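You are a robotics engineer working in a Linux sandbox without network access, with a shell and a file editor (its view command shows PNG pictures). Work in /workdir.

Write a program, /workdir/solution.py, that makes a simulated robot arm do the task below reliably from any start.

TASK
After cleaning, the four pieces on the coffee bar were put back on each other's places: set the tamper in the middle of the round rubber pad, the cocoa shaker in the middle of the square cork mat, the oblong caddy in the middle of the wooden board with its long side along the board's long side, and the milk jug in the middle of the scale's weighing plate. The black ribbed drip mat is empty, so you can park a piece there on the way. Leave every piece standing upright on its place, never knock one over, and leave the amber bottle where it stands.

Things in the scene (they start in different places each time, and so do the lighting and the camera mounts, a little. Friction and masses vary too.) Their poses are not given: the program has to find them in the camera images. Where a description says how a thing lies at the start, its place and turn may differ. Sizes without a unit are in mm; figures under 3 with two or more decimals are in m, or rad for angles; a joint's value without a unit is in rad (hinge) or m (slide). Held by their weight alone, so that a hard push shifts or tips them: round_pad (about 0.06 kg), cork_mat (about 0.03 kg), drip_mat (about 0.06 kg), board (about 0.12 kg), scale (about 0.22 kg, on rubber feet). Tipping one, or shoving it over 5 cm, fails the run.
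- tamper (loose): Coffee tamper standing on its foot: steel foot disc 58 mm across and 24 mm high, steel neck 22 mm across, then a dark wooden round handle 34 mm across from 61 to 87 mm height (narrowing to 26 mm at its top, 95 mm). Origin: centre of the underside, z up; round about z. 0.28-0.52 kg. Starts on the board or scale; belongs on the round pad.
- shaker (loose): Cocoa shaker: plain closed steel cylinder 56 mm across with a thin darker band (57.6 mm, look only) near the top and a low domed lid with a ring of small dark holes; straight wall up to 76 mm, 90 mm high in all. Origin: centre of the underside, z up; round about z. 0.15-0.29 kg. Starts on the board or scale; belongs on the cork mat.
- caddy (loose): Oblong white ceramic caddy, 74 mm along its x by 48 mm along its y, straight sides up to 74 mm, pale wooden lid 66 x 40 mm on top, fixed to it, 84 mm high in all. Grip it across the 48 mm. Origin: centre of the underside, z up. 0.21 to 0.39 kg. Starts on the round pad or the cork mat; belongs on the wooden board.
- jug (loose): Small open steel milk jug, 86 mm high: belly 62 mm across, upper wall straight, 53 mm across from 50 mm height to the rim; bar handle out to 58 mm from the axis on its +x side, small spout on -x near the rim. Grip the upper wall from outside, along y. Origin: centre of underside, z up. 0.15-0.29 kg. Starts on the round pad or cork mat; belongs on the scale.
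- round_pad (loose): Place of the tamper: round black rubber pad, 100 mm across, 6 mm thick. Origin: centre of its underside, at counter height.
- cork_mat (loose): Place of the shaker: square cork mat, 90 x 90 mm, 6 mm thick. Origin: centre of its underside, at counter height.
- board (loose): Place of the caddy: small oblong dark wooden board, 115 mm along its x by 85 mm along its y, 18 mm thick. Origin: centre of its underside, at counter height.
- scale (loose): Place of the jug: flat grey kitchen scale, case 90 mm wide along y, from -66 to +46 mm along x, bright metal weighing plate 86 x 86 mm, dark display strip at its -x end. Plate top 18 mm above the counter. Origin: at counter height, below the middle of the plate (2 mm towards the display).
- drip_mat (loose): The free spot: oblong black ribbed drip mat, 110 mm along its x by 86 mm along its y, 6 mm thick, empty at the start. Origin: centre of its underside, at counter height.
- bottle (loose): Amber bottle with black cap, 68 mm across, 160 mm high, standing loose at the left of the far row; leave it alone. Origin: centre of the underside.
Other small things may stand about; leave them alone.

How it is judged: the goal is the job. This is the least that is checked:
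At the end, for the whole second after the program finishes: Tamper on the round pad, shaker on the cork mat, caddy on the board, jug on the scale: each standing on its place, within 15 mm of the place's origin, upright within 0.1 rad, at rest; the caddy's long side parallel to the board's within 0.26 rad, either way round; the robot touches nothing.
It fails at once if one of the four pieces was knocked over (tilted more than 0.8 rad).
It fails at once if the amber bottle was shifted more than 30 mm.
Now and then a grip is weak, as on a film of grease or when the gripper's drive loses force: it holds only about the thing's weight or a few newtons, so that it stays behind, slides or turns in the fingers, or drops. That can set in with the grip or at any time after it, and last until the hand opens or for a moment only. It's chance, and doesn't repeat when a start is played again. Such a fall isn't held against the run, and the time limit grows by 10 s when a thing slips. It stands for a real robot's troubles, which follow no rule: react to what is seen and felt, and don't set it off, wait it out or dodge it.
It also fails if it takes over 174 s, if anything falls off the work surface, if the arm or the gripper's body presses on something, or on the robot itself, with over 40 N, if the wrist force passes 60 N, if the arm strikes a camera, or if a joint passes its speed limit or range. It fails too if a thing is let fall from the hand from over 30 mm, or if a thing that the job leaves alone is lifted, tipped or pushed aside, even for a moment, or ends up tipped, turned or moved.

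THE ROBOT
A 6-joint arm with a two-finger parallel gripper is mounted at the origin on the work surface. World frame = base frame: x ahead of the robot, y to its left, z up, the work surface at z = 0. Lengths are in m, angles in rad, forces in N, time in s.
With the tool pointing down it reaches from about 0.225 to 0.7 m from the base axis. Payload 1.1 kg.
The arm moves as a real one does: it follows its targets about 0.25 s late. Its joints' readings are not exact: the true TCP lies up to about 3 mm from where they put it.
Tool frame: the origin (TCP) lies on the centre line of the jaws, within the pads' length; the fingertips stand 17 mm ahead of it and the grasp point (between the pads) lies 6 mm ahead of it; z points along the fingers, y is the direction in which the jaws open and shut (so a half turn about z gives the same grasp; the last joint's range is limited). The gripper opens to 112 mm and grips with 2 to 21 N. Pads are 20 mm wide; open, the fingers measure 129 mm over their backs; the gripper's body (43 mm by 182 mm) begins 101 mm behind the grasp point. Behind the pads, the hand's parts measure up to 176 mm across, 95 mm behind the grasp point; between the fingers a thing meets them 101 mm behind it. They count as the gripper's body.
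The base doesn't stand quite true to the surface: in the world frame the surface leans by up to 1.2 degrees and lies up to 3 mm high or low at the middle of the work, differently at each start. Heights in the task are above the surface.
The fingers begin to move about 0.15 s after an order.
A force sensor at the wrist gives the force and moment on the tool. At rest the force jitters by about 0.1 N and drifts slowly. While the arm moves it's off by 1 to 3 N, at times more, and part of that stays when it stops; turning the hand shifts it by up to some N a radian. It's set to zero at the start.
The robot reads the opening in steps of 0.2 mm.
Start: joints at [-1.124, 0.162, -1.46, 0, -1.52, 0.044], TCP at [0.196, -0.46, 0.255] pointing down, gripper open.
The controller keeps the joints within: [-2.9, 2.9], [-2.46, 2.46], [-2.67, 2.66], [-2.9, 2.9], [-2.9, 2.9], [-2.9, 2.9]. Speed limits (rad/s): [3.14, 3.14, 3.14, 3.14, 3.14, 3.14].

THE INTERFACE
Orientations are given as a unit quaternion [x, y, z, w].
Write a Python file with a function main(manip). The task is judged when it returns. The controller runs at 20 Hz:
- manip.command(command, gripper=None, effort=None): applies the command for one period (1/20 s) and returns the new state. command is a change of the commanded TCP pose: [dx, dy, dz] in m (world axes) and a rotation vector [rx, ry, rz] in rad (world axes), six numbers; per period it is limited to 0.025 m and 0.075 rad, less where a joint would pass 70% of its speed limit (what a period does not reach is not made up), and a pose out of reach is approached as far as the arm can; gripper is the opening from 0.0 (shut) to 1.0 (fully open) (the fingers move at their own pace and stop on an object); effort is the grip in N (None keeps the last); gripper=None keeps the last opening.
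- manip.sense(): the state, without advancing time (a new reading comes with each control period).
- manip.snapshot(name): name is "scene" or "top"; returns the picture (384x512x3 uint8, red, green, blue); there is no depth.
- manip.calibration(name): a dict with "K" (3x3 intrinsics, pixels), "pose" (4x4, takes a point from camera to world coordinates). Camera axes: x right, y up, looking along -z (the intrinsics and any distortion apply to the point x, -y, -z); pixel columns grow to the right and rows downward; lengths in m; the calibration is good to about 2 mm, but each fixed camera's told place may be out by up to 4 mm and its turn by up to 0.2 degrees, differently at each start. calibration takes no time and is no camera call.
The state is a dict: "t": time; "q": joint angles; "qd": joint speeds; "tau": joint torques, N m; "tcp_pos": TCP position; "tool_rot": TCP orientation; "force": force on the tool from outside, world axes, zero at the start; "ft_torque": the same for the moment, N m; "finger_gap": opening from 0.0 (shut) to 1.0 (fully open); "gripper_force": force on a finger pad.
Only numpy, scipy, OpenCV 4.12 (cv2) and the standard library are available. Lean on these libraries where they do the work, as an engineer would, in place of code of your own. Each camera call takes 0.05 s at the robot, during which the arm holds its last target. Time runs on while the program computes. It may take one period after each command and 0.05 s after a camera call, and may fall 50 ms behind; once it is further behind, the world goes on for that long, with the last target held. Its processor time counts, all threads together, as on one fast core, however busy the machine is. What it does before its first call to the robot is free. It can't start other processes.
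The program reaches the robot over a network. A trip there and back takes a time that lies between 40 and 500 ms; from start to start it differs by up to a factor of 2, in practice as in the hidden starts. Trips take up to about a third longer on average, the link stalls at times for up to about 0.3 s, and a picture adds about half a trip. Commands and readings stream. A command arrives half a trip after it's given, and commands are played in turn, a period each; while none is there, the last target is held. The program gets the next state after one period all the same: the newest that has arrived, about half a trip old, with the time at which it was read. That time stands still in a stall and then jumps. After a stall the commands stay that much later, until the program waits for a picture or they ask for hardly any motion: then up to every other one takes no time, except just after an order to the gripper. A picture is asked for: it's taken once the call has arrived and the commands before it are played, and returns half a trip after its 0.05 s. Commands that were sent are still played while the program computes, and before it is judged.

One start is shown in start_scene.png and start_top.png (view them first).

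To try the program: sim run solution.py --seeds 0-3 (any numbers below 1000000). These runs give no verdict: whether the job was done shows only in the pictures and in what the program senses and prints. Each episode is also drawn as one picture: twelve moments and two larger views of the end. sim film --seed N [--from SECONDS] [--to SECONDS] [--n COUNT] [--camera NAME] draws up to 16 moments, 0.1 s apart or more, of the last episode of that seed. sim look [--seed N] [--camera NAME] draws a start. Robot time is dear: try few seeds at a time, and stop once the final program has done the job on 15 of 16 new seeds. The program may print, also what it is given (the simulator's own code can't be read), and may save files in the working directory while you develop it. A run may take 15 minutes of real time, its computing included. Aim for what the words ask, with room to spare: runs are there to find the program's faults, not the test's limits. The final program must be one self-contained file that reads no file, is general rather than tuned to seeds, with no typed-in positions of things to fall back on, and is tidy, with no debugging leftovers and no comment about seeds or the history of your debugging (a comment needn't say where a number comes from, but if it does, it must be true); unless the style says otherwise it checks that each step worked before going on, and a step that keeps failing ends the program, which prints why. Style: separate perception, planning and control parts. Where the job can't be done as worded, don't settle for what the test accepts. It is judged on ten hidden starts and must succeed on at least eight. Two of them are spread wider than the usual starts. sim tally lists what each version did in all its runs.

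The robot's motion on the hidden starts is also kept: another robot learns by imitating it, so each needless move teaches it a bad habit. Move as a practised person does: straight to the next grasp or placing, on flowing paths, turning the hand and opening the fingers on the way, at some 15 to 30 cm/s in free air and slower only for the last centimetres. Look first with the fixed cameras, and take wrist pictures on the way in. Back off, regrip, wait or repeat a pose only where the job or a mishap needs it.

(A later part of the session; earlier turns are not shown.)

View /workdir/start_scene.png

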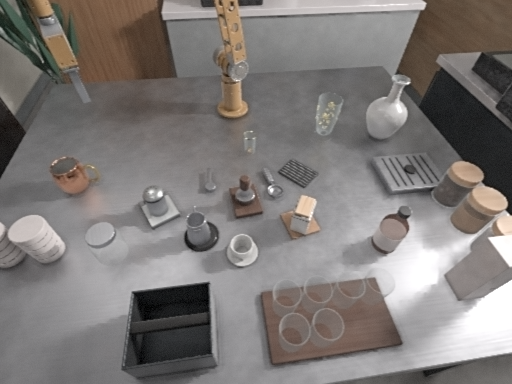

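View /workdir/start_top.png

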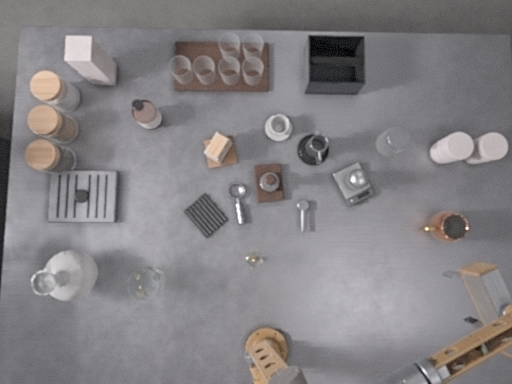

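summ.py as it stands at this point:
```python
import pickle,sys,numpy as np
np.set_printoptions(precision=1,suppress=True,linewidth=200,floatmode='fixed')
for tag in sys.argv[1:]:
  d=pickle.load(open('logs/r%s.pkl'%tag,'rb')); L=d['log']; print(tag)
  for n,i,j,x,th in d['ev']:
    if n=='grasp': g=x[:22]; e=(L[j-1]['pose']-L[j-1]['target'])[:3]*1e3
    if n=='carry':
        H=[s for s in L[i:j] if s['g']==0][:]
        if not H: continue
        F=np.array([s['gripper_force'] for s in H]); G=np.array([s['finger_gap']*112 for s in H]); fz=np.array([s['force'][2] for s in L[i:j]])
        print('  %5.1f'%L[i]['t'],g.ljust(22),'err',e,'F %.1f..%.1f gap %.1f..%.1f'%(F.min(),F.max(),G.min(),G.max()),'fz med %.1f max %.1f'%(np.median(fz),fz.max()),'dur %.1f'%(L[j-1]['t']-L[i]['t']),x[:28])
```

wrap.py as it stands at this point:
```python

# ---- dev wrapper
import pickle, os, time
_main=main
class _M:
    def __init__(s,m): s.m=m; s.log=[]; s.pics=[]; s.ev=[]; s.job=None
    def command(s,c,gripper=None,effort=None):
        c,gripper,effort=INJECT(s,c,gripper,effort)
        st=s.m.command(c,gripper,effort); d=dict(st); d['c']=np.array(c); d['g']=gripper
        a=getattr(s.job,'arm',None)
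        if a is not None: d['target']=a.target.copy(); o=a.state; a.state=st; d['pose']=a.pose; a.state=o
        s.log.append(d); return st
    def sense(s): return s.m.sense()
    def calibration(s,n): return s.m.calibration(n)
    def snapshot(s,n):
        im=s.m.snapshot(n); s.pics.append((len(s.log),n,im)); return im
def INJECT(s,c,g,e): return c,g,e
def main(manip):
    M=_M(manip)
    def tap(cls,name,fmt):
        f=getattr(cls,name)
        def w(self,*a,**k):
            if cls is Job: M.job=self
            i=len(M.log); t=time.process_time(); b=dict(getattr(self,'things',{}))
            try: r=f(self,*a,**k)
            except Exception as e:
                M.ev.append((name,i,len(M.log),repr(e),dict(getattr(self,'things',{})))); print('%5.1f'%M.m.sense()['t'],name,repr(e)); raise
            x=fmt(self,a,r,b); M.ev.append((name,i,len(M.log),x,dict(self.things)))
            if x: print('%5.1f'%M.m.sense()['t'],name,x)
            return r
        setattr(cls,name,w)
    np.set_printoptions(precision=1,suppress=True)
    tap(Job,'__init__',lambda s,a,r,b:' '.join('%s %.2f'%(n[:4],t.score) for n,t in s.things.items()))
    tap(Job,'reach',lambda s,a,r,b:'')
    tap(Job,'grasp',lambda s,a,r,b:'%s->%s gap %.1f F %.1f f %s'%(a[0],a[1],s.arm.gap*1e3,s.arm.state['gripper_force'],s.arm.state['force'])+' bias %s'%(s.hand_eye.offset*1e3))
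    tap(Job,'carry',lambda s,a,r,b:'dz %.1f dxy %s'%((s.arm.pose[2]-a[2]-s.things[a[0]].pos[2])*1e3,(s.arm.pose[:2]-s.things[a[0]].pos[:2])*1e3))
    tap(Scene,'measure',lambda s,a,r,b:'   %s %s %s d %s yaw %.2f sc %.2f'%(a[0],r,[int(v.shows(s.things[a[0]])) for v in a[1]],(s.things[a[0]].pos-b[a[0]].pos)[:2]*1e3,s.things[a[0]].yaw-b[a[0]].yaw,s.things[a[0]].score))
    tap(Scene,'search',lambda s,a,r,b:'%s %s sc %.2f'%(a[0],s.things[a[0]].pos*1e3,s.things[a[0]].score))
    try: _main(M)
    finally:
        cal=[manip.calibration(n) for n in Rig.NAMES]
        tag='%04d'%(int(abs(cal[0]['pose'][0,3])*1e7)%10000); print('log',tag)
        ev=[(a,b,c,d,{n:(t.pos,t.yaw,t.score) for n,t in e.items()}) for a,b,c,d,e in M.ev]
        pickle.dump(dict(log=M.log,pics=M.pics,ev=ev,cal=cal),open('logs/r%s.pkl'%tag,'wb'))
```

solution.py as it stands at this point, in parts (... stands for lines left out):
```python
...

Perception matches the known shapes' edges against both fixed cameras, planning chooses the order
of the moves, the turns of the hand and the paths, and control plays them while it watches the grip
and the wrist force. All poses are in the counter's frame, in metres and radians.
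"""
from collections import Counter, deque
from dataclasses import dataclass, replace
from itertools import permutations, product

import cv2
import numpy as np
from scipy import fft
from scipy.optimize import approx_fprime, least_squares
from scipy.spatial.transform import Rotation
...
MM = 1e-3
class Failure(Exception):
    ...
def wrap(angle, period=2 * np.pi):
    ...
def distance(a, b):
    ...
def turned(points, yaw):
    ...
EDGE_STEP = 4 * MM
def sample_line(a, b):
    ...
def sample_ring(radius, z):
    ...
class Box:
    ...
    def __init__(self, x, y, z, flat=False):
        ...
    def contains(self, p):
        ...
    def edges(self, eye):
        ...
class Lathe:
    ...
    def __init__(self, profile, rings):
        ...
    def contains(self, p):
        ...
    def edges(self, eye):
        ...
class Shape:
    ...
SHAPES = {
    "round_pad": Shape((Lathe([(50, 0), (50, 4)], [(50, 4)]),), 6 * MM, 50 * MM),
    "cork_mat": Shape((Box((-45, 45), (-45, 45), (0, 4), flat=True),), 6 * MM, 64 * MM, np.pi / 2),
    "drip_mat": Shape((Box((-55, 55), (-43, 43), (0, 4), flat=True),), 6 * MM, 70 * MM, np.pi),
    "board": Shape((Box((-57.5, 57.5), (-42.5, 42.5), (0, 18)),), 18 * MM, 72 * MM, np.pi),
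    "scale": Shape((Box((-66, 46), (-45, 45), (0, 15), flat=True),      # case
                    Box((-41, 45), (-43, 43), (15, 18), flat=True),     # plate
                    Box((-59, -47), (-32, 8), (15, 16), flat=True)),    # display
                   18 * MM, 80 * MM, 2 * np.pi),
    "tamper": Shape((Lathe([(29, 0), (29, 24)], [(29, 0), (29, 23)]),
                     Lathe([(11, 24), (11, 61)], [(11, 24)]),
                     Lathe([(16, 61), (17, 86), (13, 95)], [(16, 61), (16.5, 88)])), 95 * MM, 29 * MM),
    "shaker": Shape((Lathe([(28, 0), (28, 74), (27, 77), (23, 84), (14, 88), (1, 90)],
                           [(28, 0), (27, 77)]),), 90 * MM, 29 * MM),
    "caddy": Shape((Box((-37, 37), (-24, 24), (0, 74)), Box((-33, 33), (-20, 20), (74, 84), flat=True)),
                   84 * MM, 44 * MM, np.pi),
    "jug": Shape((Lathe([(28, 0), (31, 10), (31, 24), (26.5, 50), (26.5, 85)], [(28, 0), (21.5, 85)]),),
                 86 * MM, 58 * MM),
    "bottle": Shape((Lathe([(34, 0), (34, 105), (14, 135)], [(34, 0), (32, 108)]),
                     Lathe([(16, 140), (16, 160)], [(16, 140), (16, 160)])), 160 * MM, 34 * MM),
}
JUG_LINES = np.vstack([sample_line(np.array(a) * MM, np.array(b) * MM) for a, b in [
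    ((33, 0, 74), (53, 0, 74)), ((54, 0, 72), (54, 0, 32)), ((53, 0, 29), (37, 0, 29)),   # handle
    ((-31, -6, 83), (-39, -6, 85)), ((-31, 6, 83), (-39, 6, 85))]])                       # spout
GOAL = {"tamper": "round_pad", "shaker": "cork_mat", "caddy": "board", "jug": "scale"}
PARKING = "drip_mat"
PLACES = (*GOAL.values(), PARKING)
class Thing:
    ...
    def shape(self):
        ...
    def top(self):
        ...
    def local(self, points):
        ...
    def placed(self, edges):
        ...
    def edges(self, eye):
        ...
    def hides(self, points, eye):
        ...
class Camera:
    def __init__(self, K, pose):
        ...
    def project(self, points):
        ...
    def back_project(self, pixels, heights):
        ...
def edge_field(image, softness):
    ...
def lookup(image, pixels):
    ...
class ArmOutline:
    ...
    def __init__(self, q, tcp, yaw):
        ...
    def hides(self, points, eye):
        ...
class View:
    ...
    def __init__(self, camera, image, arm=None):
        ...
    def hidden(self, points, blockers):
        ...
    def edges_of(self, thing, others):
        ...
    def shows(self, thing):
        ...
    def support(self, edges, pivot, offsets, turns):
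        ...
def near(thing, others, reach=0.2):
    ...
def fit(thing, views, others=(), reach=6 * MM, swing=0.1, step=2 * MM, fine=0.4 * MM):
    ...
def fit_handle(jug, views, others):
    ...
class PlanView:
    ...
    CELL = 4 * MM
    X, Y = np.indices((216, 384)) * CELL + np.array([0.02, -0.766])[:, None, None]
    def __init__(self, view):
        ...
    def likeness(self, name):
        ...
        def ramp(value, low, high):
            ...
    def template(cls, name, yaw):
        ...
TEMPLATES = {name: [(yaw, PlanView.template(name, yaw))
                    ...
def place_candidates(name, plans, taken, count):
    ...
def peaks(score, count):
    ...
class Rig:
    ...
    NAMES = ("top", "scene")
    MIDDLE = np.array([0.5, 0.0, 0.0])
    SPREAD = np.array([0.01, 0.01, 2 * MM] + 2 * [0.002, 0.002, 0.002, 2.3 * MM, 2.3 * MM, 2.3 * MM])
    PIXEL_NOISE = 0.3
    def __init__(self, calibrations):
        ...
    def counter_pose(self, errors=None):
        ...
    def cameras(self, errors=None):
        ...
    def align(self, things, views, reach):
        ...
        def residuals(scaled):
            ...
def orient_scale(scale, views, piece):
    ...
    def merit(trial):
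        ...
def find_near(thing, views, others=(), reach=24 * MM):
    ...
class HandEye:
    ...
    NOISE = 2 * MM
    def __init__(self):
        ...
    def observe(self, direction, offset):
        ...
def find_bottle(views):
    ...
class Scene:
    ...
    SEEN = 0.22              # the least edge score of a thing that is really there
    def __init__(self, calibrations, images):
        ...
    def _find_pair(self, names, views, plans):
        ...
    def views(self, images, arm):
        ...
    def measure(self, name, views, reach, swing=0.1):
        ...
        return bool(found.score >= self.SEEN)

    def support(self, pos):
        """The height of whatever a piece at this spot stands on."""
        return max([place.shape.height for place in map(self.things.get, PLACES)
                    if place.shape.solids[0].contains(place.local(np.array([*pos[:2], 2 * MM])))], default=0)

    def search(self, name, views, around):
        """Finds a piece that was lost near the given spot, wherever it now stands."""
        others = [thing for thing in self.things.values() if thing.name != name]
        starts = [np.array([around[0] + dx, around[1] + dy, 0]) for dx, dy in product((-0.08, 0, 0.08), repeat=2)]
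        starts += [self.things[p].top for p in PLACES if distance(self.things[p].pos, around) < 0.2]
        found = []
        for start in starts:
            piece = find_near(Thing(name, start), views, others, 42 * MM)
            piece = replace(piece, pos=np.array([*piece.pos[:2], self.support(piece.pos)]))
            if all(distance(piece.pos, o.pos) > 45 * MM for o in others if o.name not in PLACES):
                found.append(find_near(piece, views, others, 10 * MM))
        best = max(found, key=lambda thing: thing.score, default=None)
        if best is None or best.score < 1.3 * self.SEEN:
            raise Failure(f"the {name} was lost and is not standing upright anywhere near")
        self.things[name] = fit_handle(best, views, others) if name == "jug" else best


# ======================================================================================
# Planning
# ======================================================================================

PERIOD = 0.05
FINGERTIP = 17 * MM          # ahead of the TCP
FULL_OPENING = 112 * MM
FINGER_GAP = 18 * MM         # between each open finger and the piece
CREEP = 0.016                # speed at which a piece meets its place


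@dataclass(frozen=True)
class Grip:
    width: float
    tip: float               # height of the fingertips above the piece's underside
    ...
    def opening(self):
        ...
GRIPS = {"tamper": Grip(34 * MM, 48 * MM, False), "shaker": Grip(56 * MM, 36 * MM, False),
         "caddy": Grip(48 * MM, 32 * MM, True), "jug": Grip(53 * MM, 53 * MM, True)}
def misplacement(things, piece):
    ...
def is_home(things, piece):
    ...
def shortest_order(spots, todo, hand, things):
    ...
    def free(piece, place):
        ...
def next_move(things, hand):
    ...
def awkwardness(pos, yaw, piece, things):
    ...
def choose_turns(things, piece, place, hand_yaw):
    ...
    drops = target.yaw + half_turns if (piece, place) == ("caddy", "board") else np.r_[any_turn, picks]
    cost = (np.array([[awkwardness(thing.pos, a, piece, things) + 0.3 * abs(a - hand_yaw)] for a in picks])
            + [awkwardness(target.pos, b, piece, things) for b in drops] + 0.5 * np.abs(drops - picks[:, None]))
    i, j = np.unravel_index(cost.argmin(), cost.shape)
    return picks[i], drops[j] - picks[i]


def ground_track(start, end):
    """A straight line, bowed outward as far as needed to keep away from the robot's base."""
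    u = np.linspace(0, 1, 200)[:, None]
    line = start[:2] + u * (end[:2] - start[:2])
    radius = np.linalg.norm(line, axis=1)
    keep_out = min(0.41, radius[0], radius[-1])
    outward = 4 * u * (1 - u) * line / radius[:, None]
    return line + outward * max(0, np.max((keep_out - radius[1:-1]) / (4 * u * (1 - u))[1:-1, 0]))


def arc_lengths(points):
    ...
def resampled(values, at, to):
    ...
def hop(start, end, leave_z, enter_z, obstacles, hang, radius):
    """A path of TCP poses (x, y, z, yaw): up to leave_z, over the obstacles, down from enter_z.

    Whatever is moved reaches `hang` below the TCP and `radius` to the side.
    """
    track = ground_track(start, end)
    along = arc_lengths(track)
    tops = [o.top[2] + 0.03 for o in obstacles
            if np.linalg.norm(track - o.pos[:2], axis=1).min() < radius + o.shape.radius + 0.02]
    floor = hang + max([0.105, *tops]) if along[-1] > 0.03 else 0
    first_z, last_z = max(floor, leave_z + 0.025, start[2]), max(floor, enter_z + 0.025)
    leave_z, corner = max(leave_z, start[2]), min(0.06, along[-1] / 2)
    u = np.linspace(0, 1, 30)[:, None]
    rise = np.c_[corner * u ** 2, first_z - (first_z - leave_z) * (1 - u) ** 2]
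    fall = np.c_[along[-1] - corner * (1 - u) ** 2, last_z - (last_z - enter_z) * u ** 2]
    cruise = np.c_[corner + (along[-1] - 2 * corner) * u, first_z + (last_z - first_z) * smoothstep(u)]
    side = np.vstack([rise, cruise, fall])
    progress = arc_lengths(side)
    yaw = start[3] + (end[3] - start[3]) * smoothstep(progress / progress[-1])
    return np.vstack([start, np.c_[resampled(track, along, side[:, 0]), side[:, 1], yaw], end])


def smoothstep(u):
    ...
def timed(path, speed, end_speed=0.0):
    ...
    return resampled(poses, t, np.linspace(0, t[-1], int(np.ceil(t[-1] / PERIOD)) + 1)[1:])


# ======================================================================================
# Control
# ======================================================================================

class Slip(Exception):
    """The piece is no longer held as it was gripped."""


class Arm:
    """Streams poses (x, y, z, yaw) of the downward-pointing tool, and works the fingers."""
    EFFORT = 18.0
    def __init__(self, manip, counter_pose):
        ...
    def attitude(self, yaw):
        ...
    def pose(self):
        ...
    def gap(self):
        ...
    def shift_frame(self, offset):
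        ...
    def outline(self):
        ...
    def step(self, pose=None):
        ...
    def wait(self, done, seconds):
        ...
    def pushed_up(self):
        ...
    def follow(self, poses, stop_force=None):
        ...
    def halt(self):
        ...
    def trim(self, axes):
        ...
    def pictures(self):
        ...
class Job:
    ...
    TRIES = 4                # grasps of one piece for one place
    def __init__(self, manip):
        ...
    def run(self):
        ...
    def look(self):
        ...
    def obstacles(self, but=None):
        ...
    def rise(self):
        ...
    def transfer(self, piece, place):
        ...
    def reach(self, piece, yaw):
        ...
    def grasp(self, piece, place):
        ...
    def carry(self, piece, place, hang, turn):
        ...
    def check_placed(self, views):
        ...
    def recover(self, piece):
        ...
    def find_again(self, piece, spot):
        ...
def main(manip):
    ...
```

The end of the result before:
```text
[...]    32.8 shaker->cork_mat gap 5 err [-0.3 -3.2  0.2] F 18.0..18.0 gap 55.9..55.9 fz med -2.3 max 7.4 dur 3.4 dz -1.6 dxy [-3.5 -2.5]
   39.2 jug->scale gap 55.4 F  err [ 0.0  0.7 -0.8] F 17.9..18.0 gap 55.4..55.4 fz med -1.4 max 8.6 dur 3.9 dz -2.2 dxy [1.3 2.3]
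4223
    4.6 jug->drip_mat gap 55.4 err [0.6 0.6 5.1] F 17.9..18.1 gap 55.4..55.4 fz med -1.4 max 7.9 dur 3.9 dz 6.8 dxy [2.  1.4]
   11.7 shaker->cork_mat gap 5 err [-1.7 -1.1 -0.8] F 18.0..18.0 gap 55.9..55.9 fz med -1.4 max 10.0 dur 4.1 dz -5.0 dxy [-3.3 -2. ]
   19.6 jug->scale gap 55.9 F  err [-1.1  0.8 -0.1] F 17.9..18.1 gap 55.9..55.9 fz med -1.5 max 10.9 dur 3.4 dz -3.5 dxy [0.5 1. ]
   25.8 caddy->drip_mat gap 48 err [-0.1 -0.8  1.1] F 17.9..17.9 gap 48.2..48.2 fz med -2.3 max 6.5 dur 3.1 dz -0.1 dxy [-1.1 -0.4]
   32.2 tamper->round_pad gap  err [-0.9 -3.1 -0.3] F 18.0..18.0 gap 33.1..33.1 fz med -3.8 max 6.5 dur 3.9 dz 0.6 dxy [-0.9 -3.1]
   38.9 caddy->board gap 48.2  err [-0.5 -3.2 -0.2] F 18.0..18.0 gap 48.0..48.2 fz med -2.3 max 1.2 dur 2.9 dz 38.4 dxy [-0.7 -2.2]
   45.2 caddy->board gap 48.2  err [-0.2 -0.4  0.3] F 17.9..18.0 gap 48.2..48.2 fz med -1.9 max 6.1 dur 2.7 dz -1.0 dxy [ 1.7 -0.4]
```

```bash
cd /workdir; python3 - <<'E'
s=open('solution.py').read()
def rep(a,b):
    global s
    assert s.count(a)==1,(a,s.count(a)); s=s.replace(a,b)
rep("from itertools import permutations","from itertools import chain, permutations")
rep("tops = [o.top[2] + 0.03 for","tops = [o.top[2] + 0.035 for")
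i=s.index('    def search(self'); j=s.index('# ====',i)
s=s[:i]+'''    def search(self, name, views, around):
        """Looks for a piece that was lost near the given spot; tells whether it stands there."""
        others = [thing for thing in self.things.values() if thing.name != name]
        starts = [np.array([around[0] + dx, around[1] + dy, 0]) for dx, dy in product((-0.08, 0, 0.08), repeat=2)]
        starts += [self.things[p].top for p in PLACES if distance(self.things[p].pos, around) < 0.2]
        found = []
        for start in starts:
            piece = find_near(Thing(name, start), views, others, 42 * MM)
            piece = replace(piece, pos=np.array([*piece.pos[:2], self.support(piece.pos)]))
            piece = find_near(piece, views, others, 10 * MM)
            if (piece.score >= self.SEEN and all(view.shows(piece) for view in views)
                    and all(distance(piece.pos, o.pos) > 45 * MM for o in others if o.name not in PLACES)
                    and not self._was_there(piece)):
                found.append(piece)
        if found:
            best = max(found, key=lambda thing: thing.score)
            self.things[name] = fit_handle(best, views, others) if name == "jug" else best
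        return bool(found)

    def _was_there(self, piece):
        """Whether these edges were on the bare counter from the start, and so belong to clutter."""
        return piece.pos[2] == 0 and fit(piece, self.first_views, reach=2 * MM, swing=0).score > 0.7 * piece.score


'''+s[j:]
s=s[:s.index('class Slip(')]+'''class Mishap(Exception):
    """A move went wrong in a way that a new look and a new grasp can mend."""


class Arm:
    """Streams poses (x, y, z, yaw) of the downward-pointing tool, and works the fingers."""
    EFFORT = 18.0

    def __init__(self, manip, counter_pose):
        self.manip, self.frame = manip, counter_pose
        self.lean = Rotation.from_matrix(counter_pose[:3, :3])
        self.state = manip.command(np.zeros(6))
        self.target = self.pose
        self.opening = FULL_OPENING
        self.held_width = None
        self.upward = deque([self.state["force"][2]], maxlen=24)
        level = self.lean * Rotation.from_euler("xz", [np.pi, self.target[3]])
        self.tilt = (level * Rotation.from_quat(self.state["tool_rot"]).inv()).as_rotvec()

    @property
    def pose(self):
        pos = self.lean.inv().apply(self.state["tcp_pos"] - self.frame[:3, 3])
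        x_axis = (self.lean.inv() * Rotation.from_quat(self.state["tool_rot"])).apply([1, 0, 0])
        bearing = np.arctan2(pos[1], pos[0])
        return np.r_[pos, bearing + wrap(np.arctan2(x_axis[1], x_axis[0]) - bearing)]

    @property
    def gap(self):
        return self.state["finger_gap"] * FULL_OPENING

    @property
    def trailing(self):
        """How far the tool is still above its target; it grows with the speed of a descent."""
        return self.pose[2] - self.target[2]

    def pictures(self):
        return [self.manip.snapshot(name) for name in Rig.NAMES]

    def outline(self):
        return ArmOutline(self.state["q"], self.pose[:3], self.pose[3])

    def shift_frame(self, offset):
        """From now on every pose of the tool reads this much further along x and y."""
        self.frame[:3, 3] -= self.lean.apply([*offset, 0])
        self.target[:2] += offset

    def resync(self, share):
        """Commands are relative: at rest, the readings tell where their sum has put the tool."""
        self.target += share * (self.pose - self.target)

    def step(self, pose=None):
        """One period toward the pose; what is left of the tool's tilt is taken out on the way."""
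        change = np.clip(np.zeros(4) if pose is None else pose - self.target, -0.07, 0.07)
        change[:3] *= min(1, 0.024 / (np.linalg.norm(change[:3]) + 1e-12))
        levelling, self.tilt = 0.1 * self.tilt, 0.9 * self.tilt
        self.target = self.target + change
        command = np.r_[self.lean.apply(change[:3]), self.lean.apply([0, 0, change[3]]) + levelling]
        before, self.state = self.state, self.manip.command(command, self.opening / FULL_OPENING, self.EFFORT)
        if self.state["t"] > before["t"]:
            self.upward.append(self.state["force"][2])
        if self.held_width is not None and self.gap < self.held_width - 12 * MM:
            self.held_width = None
            raise Mishap("slipped out of the fingers")

    def follow(self, poses):
        for pose in poses:
            self.step(pose)

    def holding(self, done, seconds):
        """The present target, over and over until done() or for that long."""
        for _ in range(round(seconds / PERIOD)):
            if done():
                return
            yield self.target

    def wait(self, done, seconds):
        self.follow(self.holding(done, seconds))
        return done()

    def pause(self, seconds):
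        self.wait(lambda: False, seconds)

    def creeping(self, floor):
        """Targets that sink slowly to the floor, without running away from the tool."""
        while self.target[2] > floor:
            yield from self.holding(lambda: self.trailing < 0.025, 1.0)
            yield self.target - [0, 0, CREEP * PERIOD, 0]

    def pushed_up(self, usual, readings):
        """By how much all of the last few readings of the upward force exceed the usual one."""
        return min(list(self.upward)[-readings:]) - usual

    def descend(self, poses, force, usual=None):
        """Plays the poses until the tool is pushed up, and tells whether it was.

        The sensor errs while the arm moves, so the faster the descent, the more force it takes.
        """
        for pose in poses:
            self.step(pose)
            level = np.median(self.upward) if usual is None else usual
            if self.pushed_up(level, 2) > force + min(60 * abs(self.trailing), 3.0):
                return True
        return False

    def halt(self):
        """Takes back the part of a descent that the arm has not yet made."""
        stop = self.target + [0, 0, self.trailing, 0]
        while abs(stop[2] - self.target[2]) > 1e-6:
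            self.step(stop)

    def touch_down(self, poses, floor):
        """Lowers the held piece until something carries it; tells whether that was felt."""
        usual = np.median(self.upward)
        for _ in range(4):
            if not self.descend(chain(poses, self.creeping(floor), [None] * 12), 2.2, usual):
                return False
            gentle, poses = self.trailing < 0.028, []
            self.halt()
            self.pause(0.1 if gentle else 0.9)   # a hard landing pushes the piece up in the fingers
            if self.pushed_up(usual, 3) > 2.0:
                return True
        return False

    def open(self, opening, enough):
        self.held_width, self.opening = None, opening
        if not self.wait(lambda: self.gap > enough, 2.0):
            raise Failure("the fingers do not open")


class Job:
    """Runs the moves one after another, checks each, and recovers from mishaps."""
    TRIES = 4                # to bring one piece to one place

    def __init__(self, manip):
        self.scene = Scene([manip.calibration(name) for name in Rig.NAMES],
                           [manip.snapshot(name) for name in Rig.NAMES])
        self.things = self.scene.things
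        self.arm = Arm(manip, self.scene.rig.counter_pose())
        self.hand_eye = HandEye()
        self.clear_z = 0.0       # the TCP height at which the fingers are clear of the last piece
        self.unchecked = {}      # pieces not seen since they were set down: the hand's pose then
        self.lost = set()        # pieces that were not seen where they had been set down
        self.tries = Counter()

    def run(self):
        while True:
            if self.lost:
                piece = self.lost.pop()
                self.find_again(piece, self.things[piece].pos)
            elif move := next_move(self.things, self.arm.target):
                self.transfer(*move)
            elif self.unchecked:
                self.rise()
                self.check_placed(self.look())
                self.lost.update(self.unchecked)
                self.unchecked.clear()
            else:
                return

    def look(self):
        return self.scene.views(self.arm.pictures(), self.arm.outline())

    def obstacles(self, but=None):
        return [thing for thing in self.things.values() if thing.name != but]

    def rise(self):
        arm = self.arm
        if arm.target[2] < self.clear_z:
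            above = np.r_[arm.target[:2], self.clear_z + 0.03, arm.target[3]]
            arm.follow(timed(np.array([arm.target, above]), FREE_SPEED))
        arm.wait(lambda: np.linalg.norm(arm.pose[:3] - arm.target[:3]) < 0.02, 1.0)

    def transfer(self, piece, place):
        self.tries[piece, place] += 1
        if self.tries[piece, place] > self.TRIES:
            raise Failure(f"{self.TRIES} tries did not get the {piece} onto the {place}")
        yaw, turn = choose_turns(self.things, piece, place, self.arm.target[3])
        try:
            self.reach(piece, yaw)
            self.grasp(piece, place)
            self.carry(piece, place, turn)
        except Mishap as mishap:
            print(f"the {piece} {mishap}; looking for it")
            spot = self.arm.pose
            self.arm.open(GRIPS[piece].opening, GRIPS[piece].width + 0.01)
            self.find_again(piece, spot)

    def reach(self, piece, yaw):
        """Brings the open fingers around the piece."""
        arm, thing, grip = self.arm, self.things[piece], GRIPS[piece]
        goal = np.r_[thing.pos + [0, 0, grip.tip + FINGERTIP], yaw]
        enter_z = thing.top[2] + FINGERTIP + 0.02
        poses = timed(hop(arm.target, goal, self.clear_z, enter_z, self.obstacles(), FINGERTIP, 0.06), FREE_SPEED)
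        clear = np.argmax(poses[:, 2] > self.clear_z + 0.01) + 6
        arm.follow(poses[:clear])
        arm.opening, self.clear_z = grip.opening, enter_z
        if arm.descend(chain(poses[clear:], arm.holding(lambda: arm.trailing < 0.015, 1.2)), 4.0):
            arm.halt()
            raise Mishap("was in the way of the fingers")
        if distance(arm.pose, goal) > 8 * MM:
            arm.pause(0.4)
            arm.resync(1.0)
            arm.follow(timed(np.array([arm.target, goal]), 0.05))

    def grasp(self, piece, place):
        """Shuts the fingers on the piece, and looks at the last piece and the next place meanwhile."""
        arm, width = self.arm, GRIPS[piece].width
        arm.opening = 0.0
        arm.step()
        views = self.look()
        self.unchecked.pop(piece, None)
        self.check_placed(views)
        self.scene.measure(place, views, 12 * MM)
        for _ in range(3):
            arm.opening = 0.0
            firm = arm.wait(lambda: arm.state["gripper_force"] > 0.7 * arm.EFFORT or arm.gap < width / 2, 1.0)
            if abs(arm.gap - width) > 7 * MM:
                raise Mishap("is not between the fingers as expected")
            if firm:
                arm.held_width = arm.gap
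                arm.resync(max(1 / sum(self.tries.values()), 0.25))
                return
            print(f"the grip on the {piece} is weak; gripping again")
            arm.open(width + 0.015, width + 0.008)
        raise Failure(f"the grip on the {piece} stays weak")

    def carry(self, piece, place, turn):
        """Carries the piece over, sets it down by touch and lets go."""
        arm, thing, grip = self.arm, self.things[piece], GRIPS[piece]
        start, seat = arm.target.copy(), self.things[place].top
        ahead, _, rise = turned(thing.pos - arm.pose[:3], -start[3])    # the jaws centre it only across
        seated = np.r_[seat - turned(np.array([ahead, 0, rise]), start[3] + turn), start[3] + turn]
        overlap = thing.shape.height - grip.tip      # a piece that stays behind is cleared straight up
        path = hop(start, seated + [0, 0, 5 * MM, 0], start[2] + overlap + 0.005, seated[2] + 0.045,
                   self.obstacles(piece), -rise, max(thing.shape.radius, 0.045))
        poses = timed(path, CARRY_SPEED, CREEP)
        descent = len(poses) - np.argmax(poses[::-1, 2] > seated[2] + 0.04)
        arm.follow(poses[:descent])
        if not arm.touch_down(poses[descent:], seated[2] - 0.012):
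            if arm.pose[2] > seated[2] + 0.01:
                raise Failure(f"the {piece} cannot be lowered onto the {place}")
            print(f"no touch was felt under the {piece}, though it is down at the {place}")
        self.unchecked[piece] = arm.pose - [*self.hand_eye.offset, 0, 0]
        self.things[piece] = Thing(piece, seat, thing.yaw + turn)
        self.clear_z = self.things[piece].top[2] + FINGERTIP + 0.008
        arm.open(grip.opening, grip.width + 0.006)

    def check_placed(self, views):
        """Looks where the pieces that were set down stand, and learns the hand's offset from that."""
        for piece in sorted(self.unchecked):
            found = self.scene.measure(piece, views, 20 * MM, 0.3)
            if found:
                hand = self.unchecked.pop(piece)
                across = np.array([-np.sin(hand[3]), np.cos(hand[3])])
                offset = across @ (self.things[piece].pos[:2] - hand[:2])
                self.arm.shift_frame(self.hand_eye.observe(across, offset))
            elif found is not None:
                del self.unchecked[piece]
                self.lost.add(piece)

    def find_again(self, piece, spot):
        """Looks for the piece near the spot, moving the hand aside if that hides it."""
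        self.rise()
        if self.scene.search(piece, self.look(), spot):
            return
        arm, aside = self.arm, lookout(spot)
        arm.follow(timed(hop(arm.target, aside, self.clear_z, aside[2], self.obstacles(), FINGERTIP, 0.06), FREE_SPEED))
        self.rise()
        if not self.scene.search(piece, self.look(), spot):
            raise Failure(f"the {piece} is not standing upright anywhere near where it was lost")


def main(manip):
    try:
        job = Job(manip)
        job.run()
    except Failure as failure:
        print(f"stopped: {failure}")
        return
    print("done; off the middle by: " + ", ".join(
        f"{piece} {misplacement(job.things, piece)[0] / MM:.1f} mm" for piece in GOAL))
'''
rep('''CREEP = 0.016 ''','''FREE_SPEED, CARRY_SPEED = 0.3, 0.27
CREEP = 0.016 ''')
rep('''def ground_track(''','''def lookout(spot):
    """A pose from which the arm hides nothing near the spot from either camera."""
    bearing = np.arctan2(spot[1], spot[0])
    bearing -= np.copysign(0.6, bearing)
    return np.array([0.45 * np.cos(bearing), 0.45 * np.sin(bearing), 0.18, bearing])


def ground_track(''')
open('solution.py','w').write(s)
w=open('wrap.py').read()
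w=w.replace("""'dz %.1f dxy %s'%((s.arm.pose[2]-a[2]-s.things[a[0]].pos[2])*1e3,""","""'dz %.1f dxy %s'%((s.unchecked[a[0]][2]-s.things[a[0]].pos[2]-GRIPS[a[0]].tip-FINGERTIP)*1e3,""")
w=w.replace("'%s %s sc %.2f'%(a[0],s.things","'%s %s %s sc %.2f'%(a[0],r,s.things")
open('wrap.py','w').write(w)
E
cat solution.py wrap.py > dev.py; sim run dev.py --seeds 5,7,10,13 > out.txt;  grep -v "measure .*\(_pad\|_mat\|board\|scale\) True" out.txt; python3 summ.py $(awk '/ log /{print $2}' out.txt)
```

```text
seed 5: ran (59.77 s, 1.01 s of it while the program computed)
  peaks (forces smoothed over 0.04 s; joint_speed as a share of its limit): {'wrist_N': 13.6, 'joint_speed': 0.55}
  printed:
      1.5 __init__ boar 0.54 drip 0.45 roun 0.67 cork 0.43 jug 0.56 cadd 0.39 scal 0.49 shak 0.51 tamp 0.35 bott 0.36
      4.6 grasp tamper->drip_mat gap 33.3 F 18.0 f [ 0.3 -0.3  0.6] bias [0. 0.]
      9.9 carry dz 0.7 dxy [0.  0.7]
     13.6 measure    tamper True [1, 1] d [ 3.2 -1.2] yaw 0.00 sc 0.40
     13.6 grasp jug->scale gap 55.6 F 18.0 f [ 0.2 -0.   0.3] bias [-0.3 -1.1]
     14.4 carry Mishap('slipped out of the fingers')
    the jug slipped out of the fingers; looking for it
     16.0 search jug False [ 693.2 -126.8    6. ] sc 0.56
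     19.3 search jug True [ 693.  -126.8    6. ] sc 0.56
     22.6 grasp jug->scale gap 55.6 F 18.0 f [-0.9 -0.4  1. ] bias [-0.3 -1.1]
     26.2 carry dz 6.2 dxy [ 2.4 -0.2]
     30.4 measure    jug True [1, 1] d [2.8 1.2] yaw 0.00 sc 0.48
     30.5 grasp tamper->round_pad gap 33.3 F 18.0 f [ 0.2 -0.   0.7] bias [-0.5 -1. ]
     35.4 carry dz -0.7 dxy [ 1.6 -1. ]
     38.7 measure    tamper True [1, 1] d [ 0.8 -0.8] yaw 0.00 sc 0.53
     38.7 grasp shaker->drip_mat gap 55.9 F 18.0 f [-0.1 -1.   0.1] bias [-0.3 -1.2]
     42.4 carry dz 0.5 dxy [ 0.9 -0.1]
     45.8 measure    shaker True [1, 1] d [2.8 0. ] yaw 0.00 sc 0.31
     45.9 grasp caddy->board gap 48.2 F 18.0 f [-1.2 -0.4  3. ] bias [-0.1 -1.4]
     49.6 carry dz -1.3 dxy [ 0.7 -0.3]
     52.6 measure    caddy True [1, 1] d [ 0.8 -0.8] yaw 0.00 sc 0.54
     52.6 grasp shaker->cork_mat gap 55.9 F 18.0 f [-0.2 -0.1  0.2] bias [ 0.  -1.5]
     56.8 carry dz 0.2 dxy [2.5 0.1]
     58.4 measure    shaker True [0, 1] d [2.  0.8] yaw 0.00 sc 0.50
    done; off the middle by: tamper 1.1 mm, shaker 2.2 mm, caddy 1.1 mm, jug 3.0 mm
    log 5749
seed 7: ran (53.82 s, 1.34 s of it while the program computed)
  peaks (forces smoothed over 0.04 s; joint_speed as a share of its limit): {'wrist_N': 12.22, 'joint_speed': 0.33}
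  printed:
      1.3 __init__ boar 0.57 drip 0.49 roun 0.70 cork 0.33 cadd 0.50 jug 0.47 scal 0.55 tamp 0.49 shak 0.40 bott 0.36
      4.6 grasp jug->drip_mat gap 55.4 F 18.0 f [-0.4  0.4  0.2] bias [0. 0.]
      8.8 carry dz 13.6 dxy [-1.2 -1. ]
     11.3 measure    jug True [0, 1] d [0.8 1.2] yaw 0.00 sc 0.46
     11.6 grasp shaker->cork_mat gap 55.9 F 18.0 f [ 0.3 -0.2  0.7] bias [-0.4  0.9]
     15.7 carry dz -2.6 dxy [-0.  -0.4]
     19.2 measure    shaker True [1, 1] d [ 2.8 -2. ] yaw 0.00 sc 0.44
     19.4 grasp jug->scale gap 54.4 F 17.9 f [ 0.1 -0.3  0.5] bias [-0.7  0.2]
     22.7 carry dz -1.7 dxy [ 1.5 -0. ]
     25.3 measure    jug True [1, 1] d [-0.8 -1.2] yaw 0.00 sc 0.43
     25.5 grasp caddy->drip_mat gap 48.2 F 17.9 f [ 0.2 -0.4  1.4] bias [-0.4 -0. ]
     28.8 carry dz 0.9 dxy [0.9 0.2]
     31.8 measure    caddy True [1, 1] d [-0.8  1.2] yaw -0.03 sc 0.47
     31.9 grasp tamper->round_pad gap 33.1 F 18.1 f [-0.3  0.4  0.7] bias [-1.4  0.1]
     32.8 carry Mishap('slipped out of the fingers')
    the tamper slipped out of the fingers; looking for it
     34.2 search tamper False [ 606.9 -164.2   18. ] sc 0.49
     36.7 search tamper True [ 605.4 -163.2   18. ] sc 0.49
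     39.7 grasp tamper->round_pad gap 33.1 F 18.0 f [-0.2  0.4  0.6] bias [-1.4  0.1]
     43.9 carry dz 1.6 dxy [1.4 0.6]
     46.6 measure    tamper None [0, 0] d [0. 0.] yaw 0.00 sc 0.00
     46.8 grasp caddy->board gap 48.0 F 18.0 f [-0.2 -0.4  0.3] bias [-1.4  0.1]
     50.9 carry dz -2.2 dxy [ 1.2 -0. ]
     52.4 measure    caddy True [0, 1] d [0. 0.] yaw 0.00 sc 0.50
     52.4 measure    tamper True [1, 1] d [0.8 0. ] yaw 0.00 sc 0.52
    done; off the middle by: tamper 0.8 mm, shaker 3.4 mm, caddy 0.0 mm, jug 1.4 mm
    log 4223
seed 10: ran (47.44 s, 0.77 s of it while the program computed)
  peaks (forces smoothed over 0.04 s; joint_speed as a share of its limit): {'wrist_N': 12.12, 'joint_speed': 0.39}
  printed:
      1.2 __init__ boar 0.49 drip 0.45 roun 0.63 cork 0.37 cadd 0.53 jug 0.47 scal 0.53 tamp 0.49 shak 0.39 bott 0.37
      5.1 grasp caddy->drip_mat gap 48.2 F 18.0 f [-1.6  0.6  3.7] bias [0. 0.]
      9.2 carry dz 5.0 dxy [ 1.8 -1.2]
     12.5 measure    caddy True [1, 0] d [4. 2.] yaw 0.00 sc 0.55
     12.6 grasp tamper->round_pad gap 33.3 F 18.1 f [ 0.1  0.2 -0.1] bias [ 0.5 -0.2]
     16.9 carry dz 3.0 dxy [ 3.8 -0.2]
     20.2 measure    tamper True [1, 1] d [0.  0.8] yaw 0.00 sc 0.50
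     20.4 grasp caddy->board gap 48.2 F 17.9 f [ 0.1 -0.4  0.6] bias [0.8 0.9]
     24.4 carry dz -3.0 dxy [1.4 0.2]
     27.3 measure    caddy True [1, 1] d [ 0.8 -2. ] yaw 0.02 sc 0.51
     27.4 grasp shaker->drip_mat gap 55.9 F 18.4 f [-1.7  1.5  1.8] bias [1.1 0.6]
     31.0 carry dz 0.7 dxy [1.9 0. ]
     34.1 measure    shaker None [0, 0] d [0. 0.] yaw 0.00 sc 0.00
     34.2 grasp jug->scale gap 55.9 F 18.0 f [-1.1 -0.   1.8] bias [1.1 0.6]
     37.8 carry dz 1.6 dxy [1.5 0.5]
     40.8 measure    jug True [1, 1] d [0. 4.] yaw 0.00 sc 0.43
     40.9 grasp shaker->cork_mat gap 55.9 F 18.0 f [-0.3 -0.3  0.6] bias [1.5 0.8]
     44.6 carry dz -2.4 dxy [ 1.  -0.2]
     46.1 measure    shaker True [0, 1] d [ 4.8 -2.8] yaw 0.00 sc 0.47
    done; off the middle by: tamper 0.8 mm, shaker 5.6 mm, caddy 2.2 mm, jug 4.0 mm
    log 3195
seed 13: ran (40.53 s, 0.78 s of it while the program computed)
  peaks (forces smoothed over 0.04 s; joint_speed as a share of its limit): {'wrist_N': 13.8, 'joint_speed': 0.42}
  printed:
      1.2 __init__ boar 0.60 drip 0.65 roun 0.65 cork 0.39 cadd 0.47 jug 0.54 scal 0.39 shak 0.53 tamp 0.31 bott 0.39
      4.5 grasp shaker->drip_mat gap 55.9 F 18.0 f [ 0.4 -0.3  0.7] bias [0. 0.]
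      8.5 carry dz 2.9 dxy [ 2.3 -0.4]
     11.5 measure    shaker True [1, 1] d [-0.8  1.2] yaw 0.00 sc 0.40
     11.5 measure    board None [0, 0] d [0. 0.] yaw 0.00 sc 0.60
     11.7 grasp caddy->board gap 48.0 F 18.0 f [-1.1  0.9  1.6] bias [0.1 0.3]
     15.2 carry dz 1.2 dxy [ 1.7 -0.9]
     19.0 measure    caddy True [1, 1] d [4. 0.] yaw 0.02 sc 0.53
     19.1 grasp tamper->round_pad gap 33.1 F 18.1 f [0.2 1.  0.3] bias [-0.   0.9]
     24.4 carry dz -3.2 dxy [ 3.1 -0.8]
     27.7 measure    tamper True [1, 1] d [-0.8  0. ] yaw 0.00 sc 0.58
     27.8 grasp jug->scale gap 55.9 F 18.0 f [ 0.5 -0.4  1.5] bias [0.1 0.7]
     31.2 carry dz 1.2 dxy [ 0.7 -0.3]
     34.2 measure    jug True [1, 1] d [1.2 0. ] yaw 0.00 sc 0.47
     34.2 measure    cork_mat None [0, 0] d [0. 0.] yaw 0.00 sc 0.39
     34.3 grasp shaker->cork_mat gap 55.9 F 18.0 f [ 0.4 -0.2  0.4] bias [0.6 0.7]
     37.7 carry dz 1.3 dxy [2.8 0.9]
     39.2 measure    shaker True [0, 1] d [ 3.2 -1.2] yaw 0.00 sc 0.41
    done; off the middle by: tamper 0.8 mm, shaker 3.4 mm, caddy 4.0 mm, jug 1.2 mm
    log 5221
seed 5 drawn, picture: /workdir/pics/film_29_5.png
seed 7 drawn, picture: /workdir/pics/film_29_7.png
seed 10 drawn, picture: /workdir/pics/film_29_10.png
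seed 13 drawn, picture: /workdir/pics/film_29_13.png
4 run
5749
    4.7 tamper->drip_mat gap 3 err [-1.5 -1.8  2.0] F 18.0..18.0 gap 33.3..33.3 fz med -4.5 max 8.5 dur 5.2 dz 0.7 dxy [0.  0.7]
   13.7 jug->scale gap 55.6 F  err [-0.3  0.4  0.1] F 0.0..18.0 gap 38.9..56.1 fz med 0.4 max 0.9 dur 0.8 Mishap('slipped out of the f
   22.7 jug->scale gap 55.6 F  err [-0.2  0.3  0.0] F 17.9..18.2 gap 55.4..55.6 fz med -1.8 max 11.9 dur 3.5 dz 6.2 dxy [ 2.4 -0.2]
   30.5 tamper->round_pad gap  err [0.1 0.6 0.2] F 18.0..18.0 gap 33.3..33.3 fz med -4.4 max 8.6 dur 4.9 dz -0.7 dxy [ 1.6 -1. ]
   38.7 shaker->drip_mat gap 5 err [ 0.1  0.1 -0.0] F 18.0..18.0 gap 55.9..55.9 fz med -1.2 max 9.1 dur 3.6 dz 0.5 dxy [ 0.9 -0.1]
   45.9 caddy->board gap 48.2  err [-1.0 -0.1 -0.4] F 18.0..18.0 gap 48.2..48.2 fz med -3.4 max 7.8 dur 3.6 dz -1.3 dxy [ 0.7 -0.3]
   52.7 shaker->cork_mat gap 5 err [ 0.4 -0.1  0.0] F 18.0..18.0 gap 55.9..55.9 fz med -1.7 max 12.9 dur 4.1 dz 0.2 dxy [2.5 0.1]
4223
    4.7 jug->drip_mat gap 55.4 err [-1.2 -2.5  4.9] F 17.9..20.5 gap 53.5..55.4 fz med -1.5 max 9.0 dur 4.1 dz 13.6 dxy [-1.2 -1. ]
   11.7 shaker->cork_mat gap 5 err [ 0.2 -0.1  0.0] F 18.0..18.0 gap 55.9..55.9 fz med -1.4 max 9.9 dur 4.0 dz -2.6 dxy [-0.  -0.4]
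   19.4 jug->scale gap 54.4 F  err [ 0.2 -0.3  0.1] F 17.9..18.1 gap 54.4..54.4 fz med -1.4 max 11.2 dur 3.3 dz -1.7 dxy [ 1.5 -0. ]
   25.5 caddy->drip_mat gap 48 err [ 0.9 -0.8  0.1] F 17.9..17.9 gap 48.2..48.2 fz med -2.0 max 9.0 dur 3.2 dz 0.9 dxy [0.9 0.2]
   32.0 tamper->round_pad gap  err [-0.1  0.1 -0.0] F 0.0..18.0 gap 11.8..33.3 fz med 0.5 max 1.3 dur 0.8 Mishap('slipped out of the f
   39.8 tamper->round_pad gap  err [-0.3  0.4 -0.0] F 18.0..18.0 gap 33.1..33.1 fz med -3.8 max 5.3 dur 4.1 dz 1.6 dxy [1.4 0.6]
   46.8 caddy->board gap 48.0  err [ 0.0 -0.1  0.0] F 18.0..18.0 gap 48.0..48.0 fz med -2.3 max 8.1 dur 4.1 dz -2.2 dxy [ 1.2 -0. ]
3195
    5.1 caddy->drip_mat gap 48 err [ 0.6 -1.8  4.7] F 18.0..18.0 gap 48.2..48.2 fz med -3.1 max 8.7 dur 4.1 dz 5.0 dxy [ 1.8 -1.2]
   12.7 tamper->round_pad gap  err [ 0.9 -0.2  0.2] F 18.0..18.0 gap 33.1..33.1 fz med -4.3 max 10.6 dur 4.2 dz 3.0 dxy [ 3.8 -0.2]
   20.4 caddy->board gap 48.2  err [ 0.5 -0.2  0.1] F 17.9..18.0 gap 48.2..48.2 fz med -3.0 max 6.1 dur 4.0 dz -3.0 dxy [1.4 0.2]
   27.5 shaker->drip_mat gap 5 err [-0.2  0.7 -0.1] F 18.0..18.0 gap 55.9..55.9 fz med -2.7 max 8.1 dur 3.5 dz 0.7 dxy [1.9 0. ]
   34.3 jug->scale gap 55.9 F  err [-0.0 -0.5  0.3] F 17.9..18.2 gap 55.9..55.9 fz med -2.3 max 10.2 dur 3.5 dz 1.6 dxy [1.5 0.5]
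   41.0 shaker->cork_mat gap 5 err [ 0.4 -0.1 -0.1] F 18.0..18.0 gap 55.9..55.9 fz med -2.4 max 7.1 dur 3.6 dz -2.4 dxy [ 1.  -0.2]
5221
    4.6 shaker->drip_mat gap 5 err [ 1.3 -1.4  3.2] F 18.0..18.0 gap 55.9..55.9 fz med -1.5 max 7.8 dur 3.9 dz 2.9 dxy [ 2.3 -0.4]
   11.8 caddy->board gap 48.0  err [-0.7  0.6  0.1] F 18.0..18.0 gap 48.0..48.0 fz med -1.7 max 10.6 dur 3.4 dz 1.2 dxy [ 1.7 -0.9]
   19.1 tamper->round_pad gap  err [ 0.3 -0.1  0.1] F 18.0..18.0 gap 33.1..33.1 fz med -4.7 max 10.2 dur 5.3 dz -3.2 dxy [ 3.1 -0.8]
   27.9 jug->scale gap 55.9 F  err [-0.1 -0.3 -0.1] F 17.9..18.2 gap 55.9..55.9 fz med -1.8 max 9.1 dur 3.3 dz 1.2 dxy [ 0.7 -0.3]
   34.4 shaker->cork_mat gap 5 err [ 0.4 -0.3  0.1] F 18.0..18.0 gap 55.9..55.9 fz med -1.3 max 12.9 dur 3.3 dz 1.3 dxy [2.8 0.9]
```

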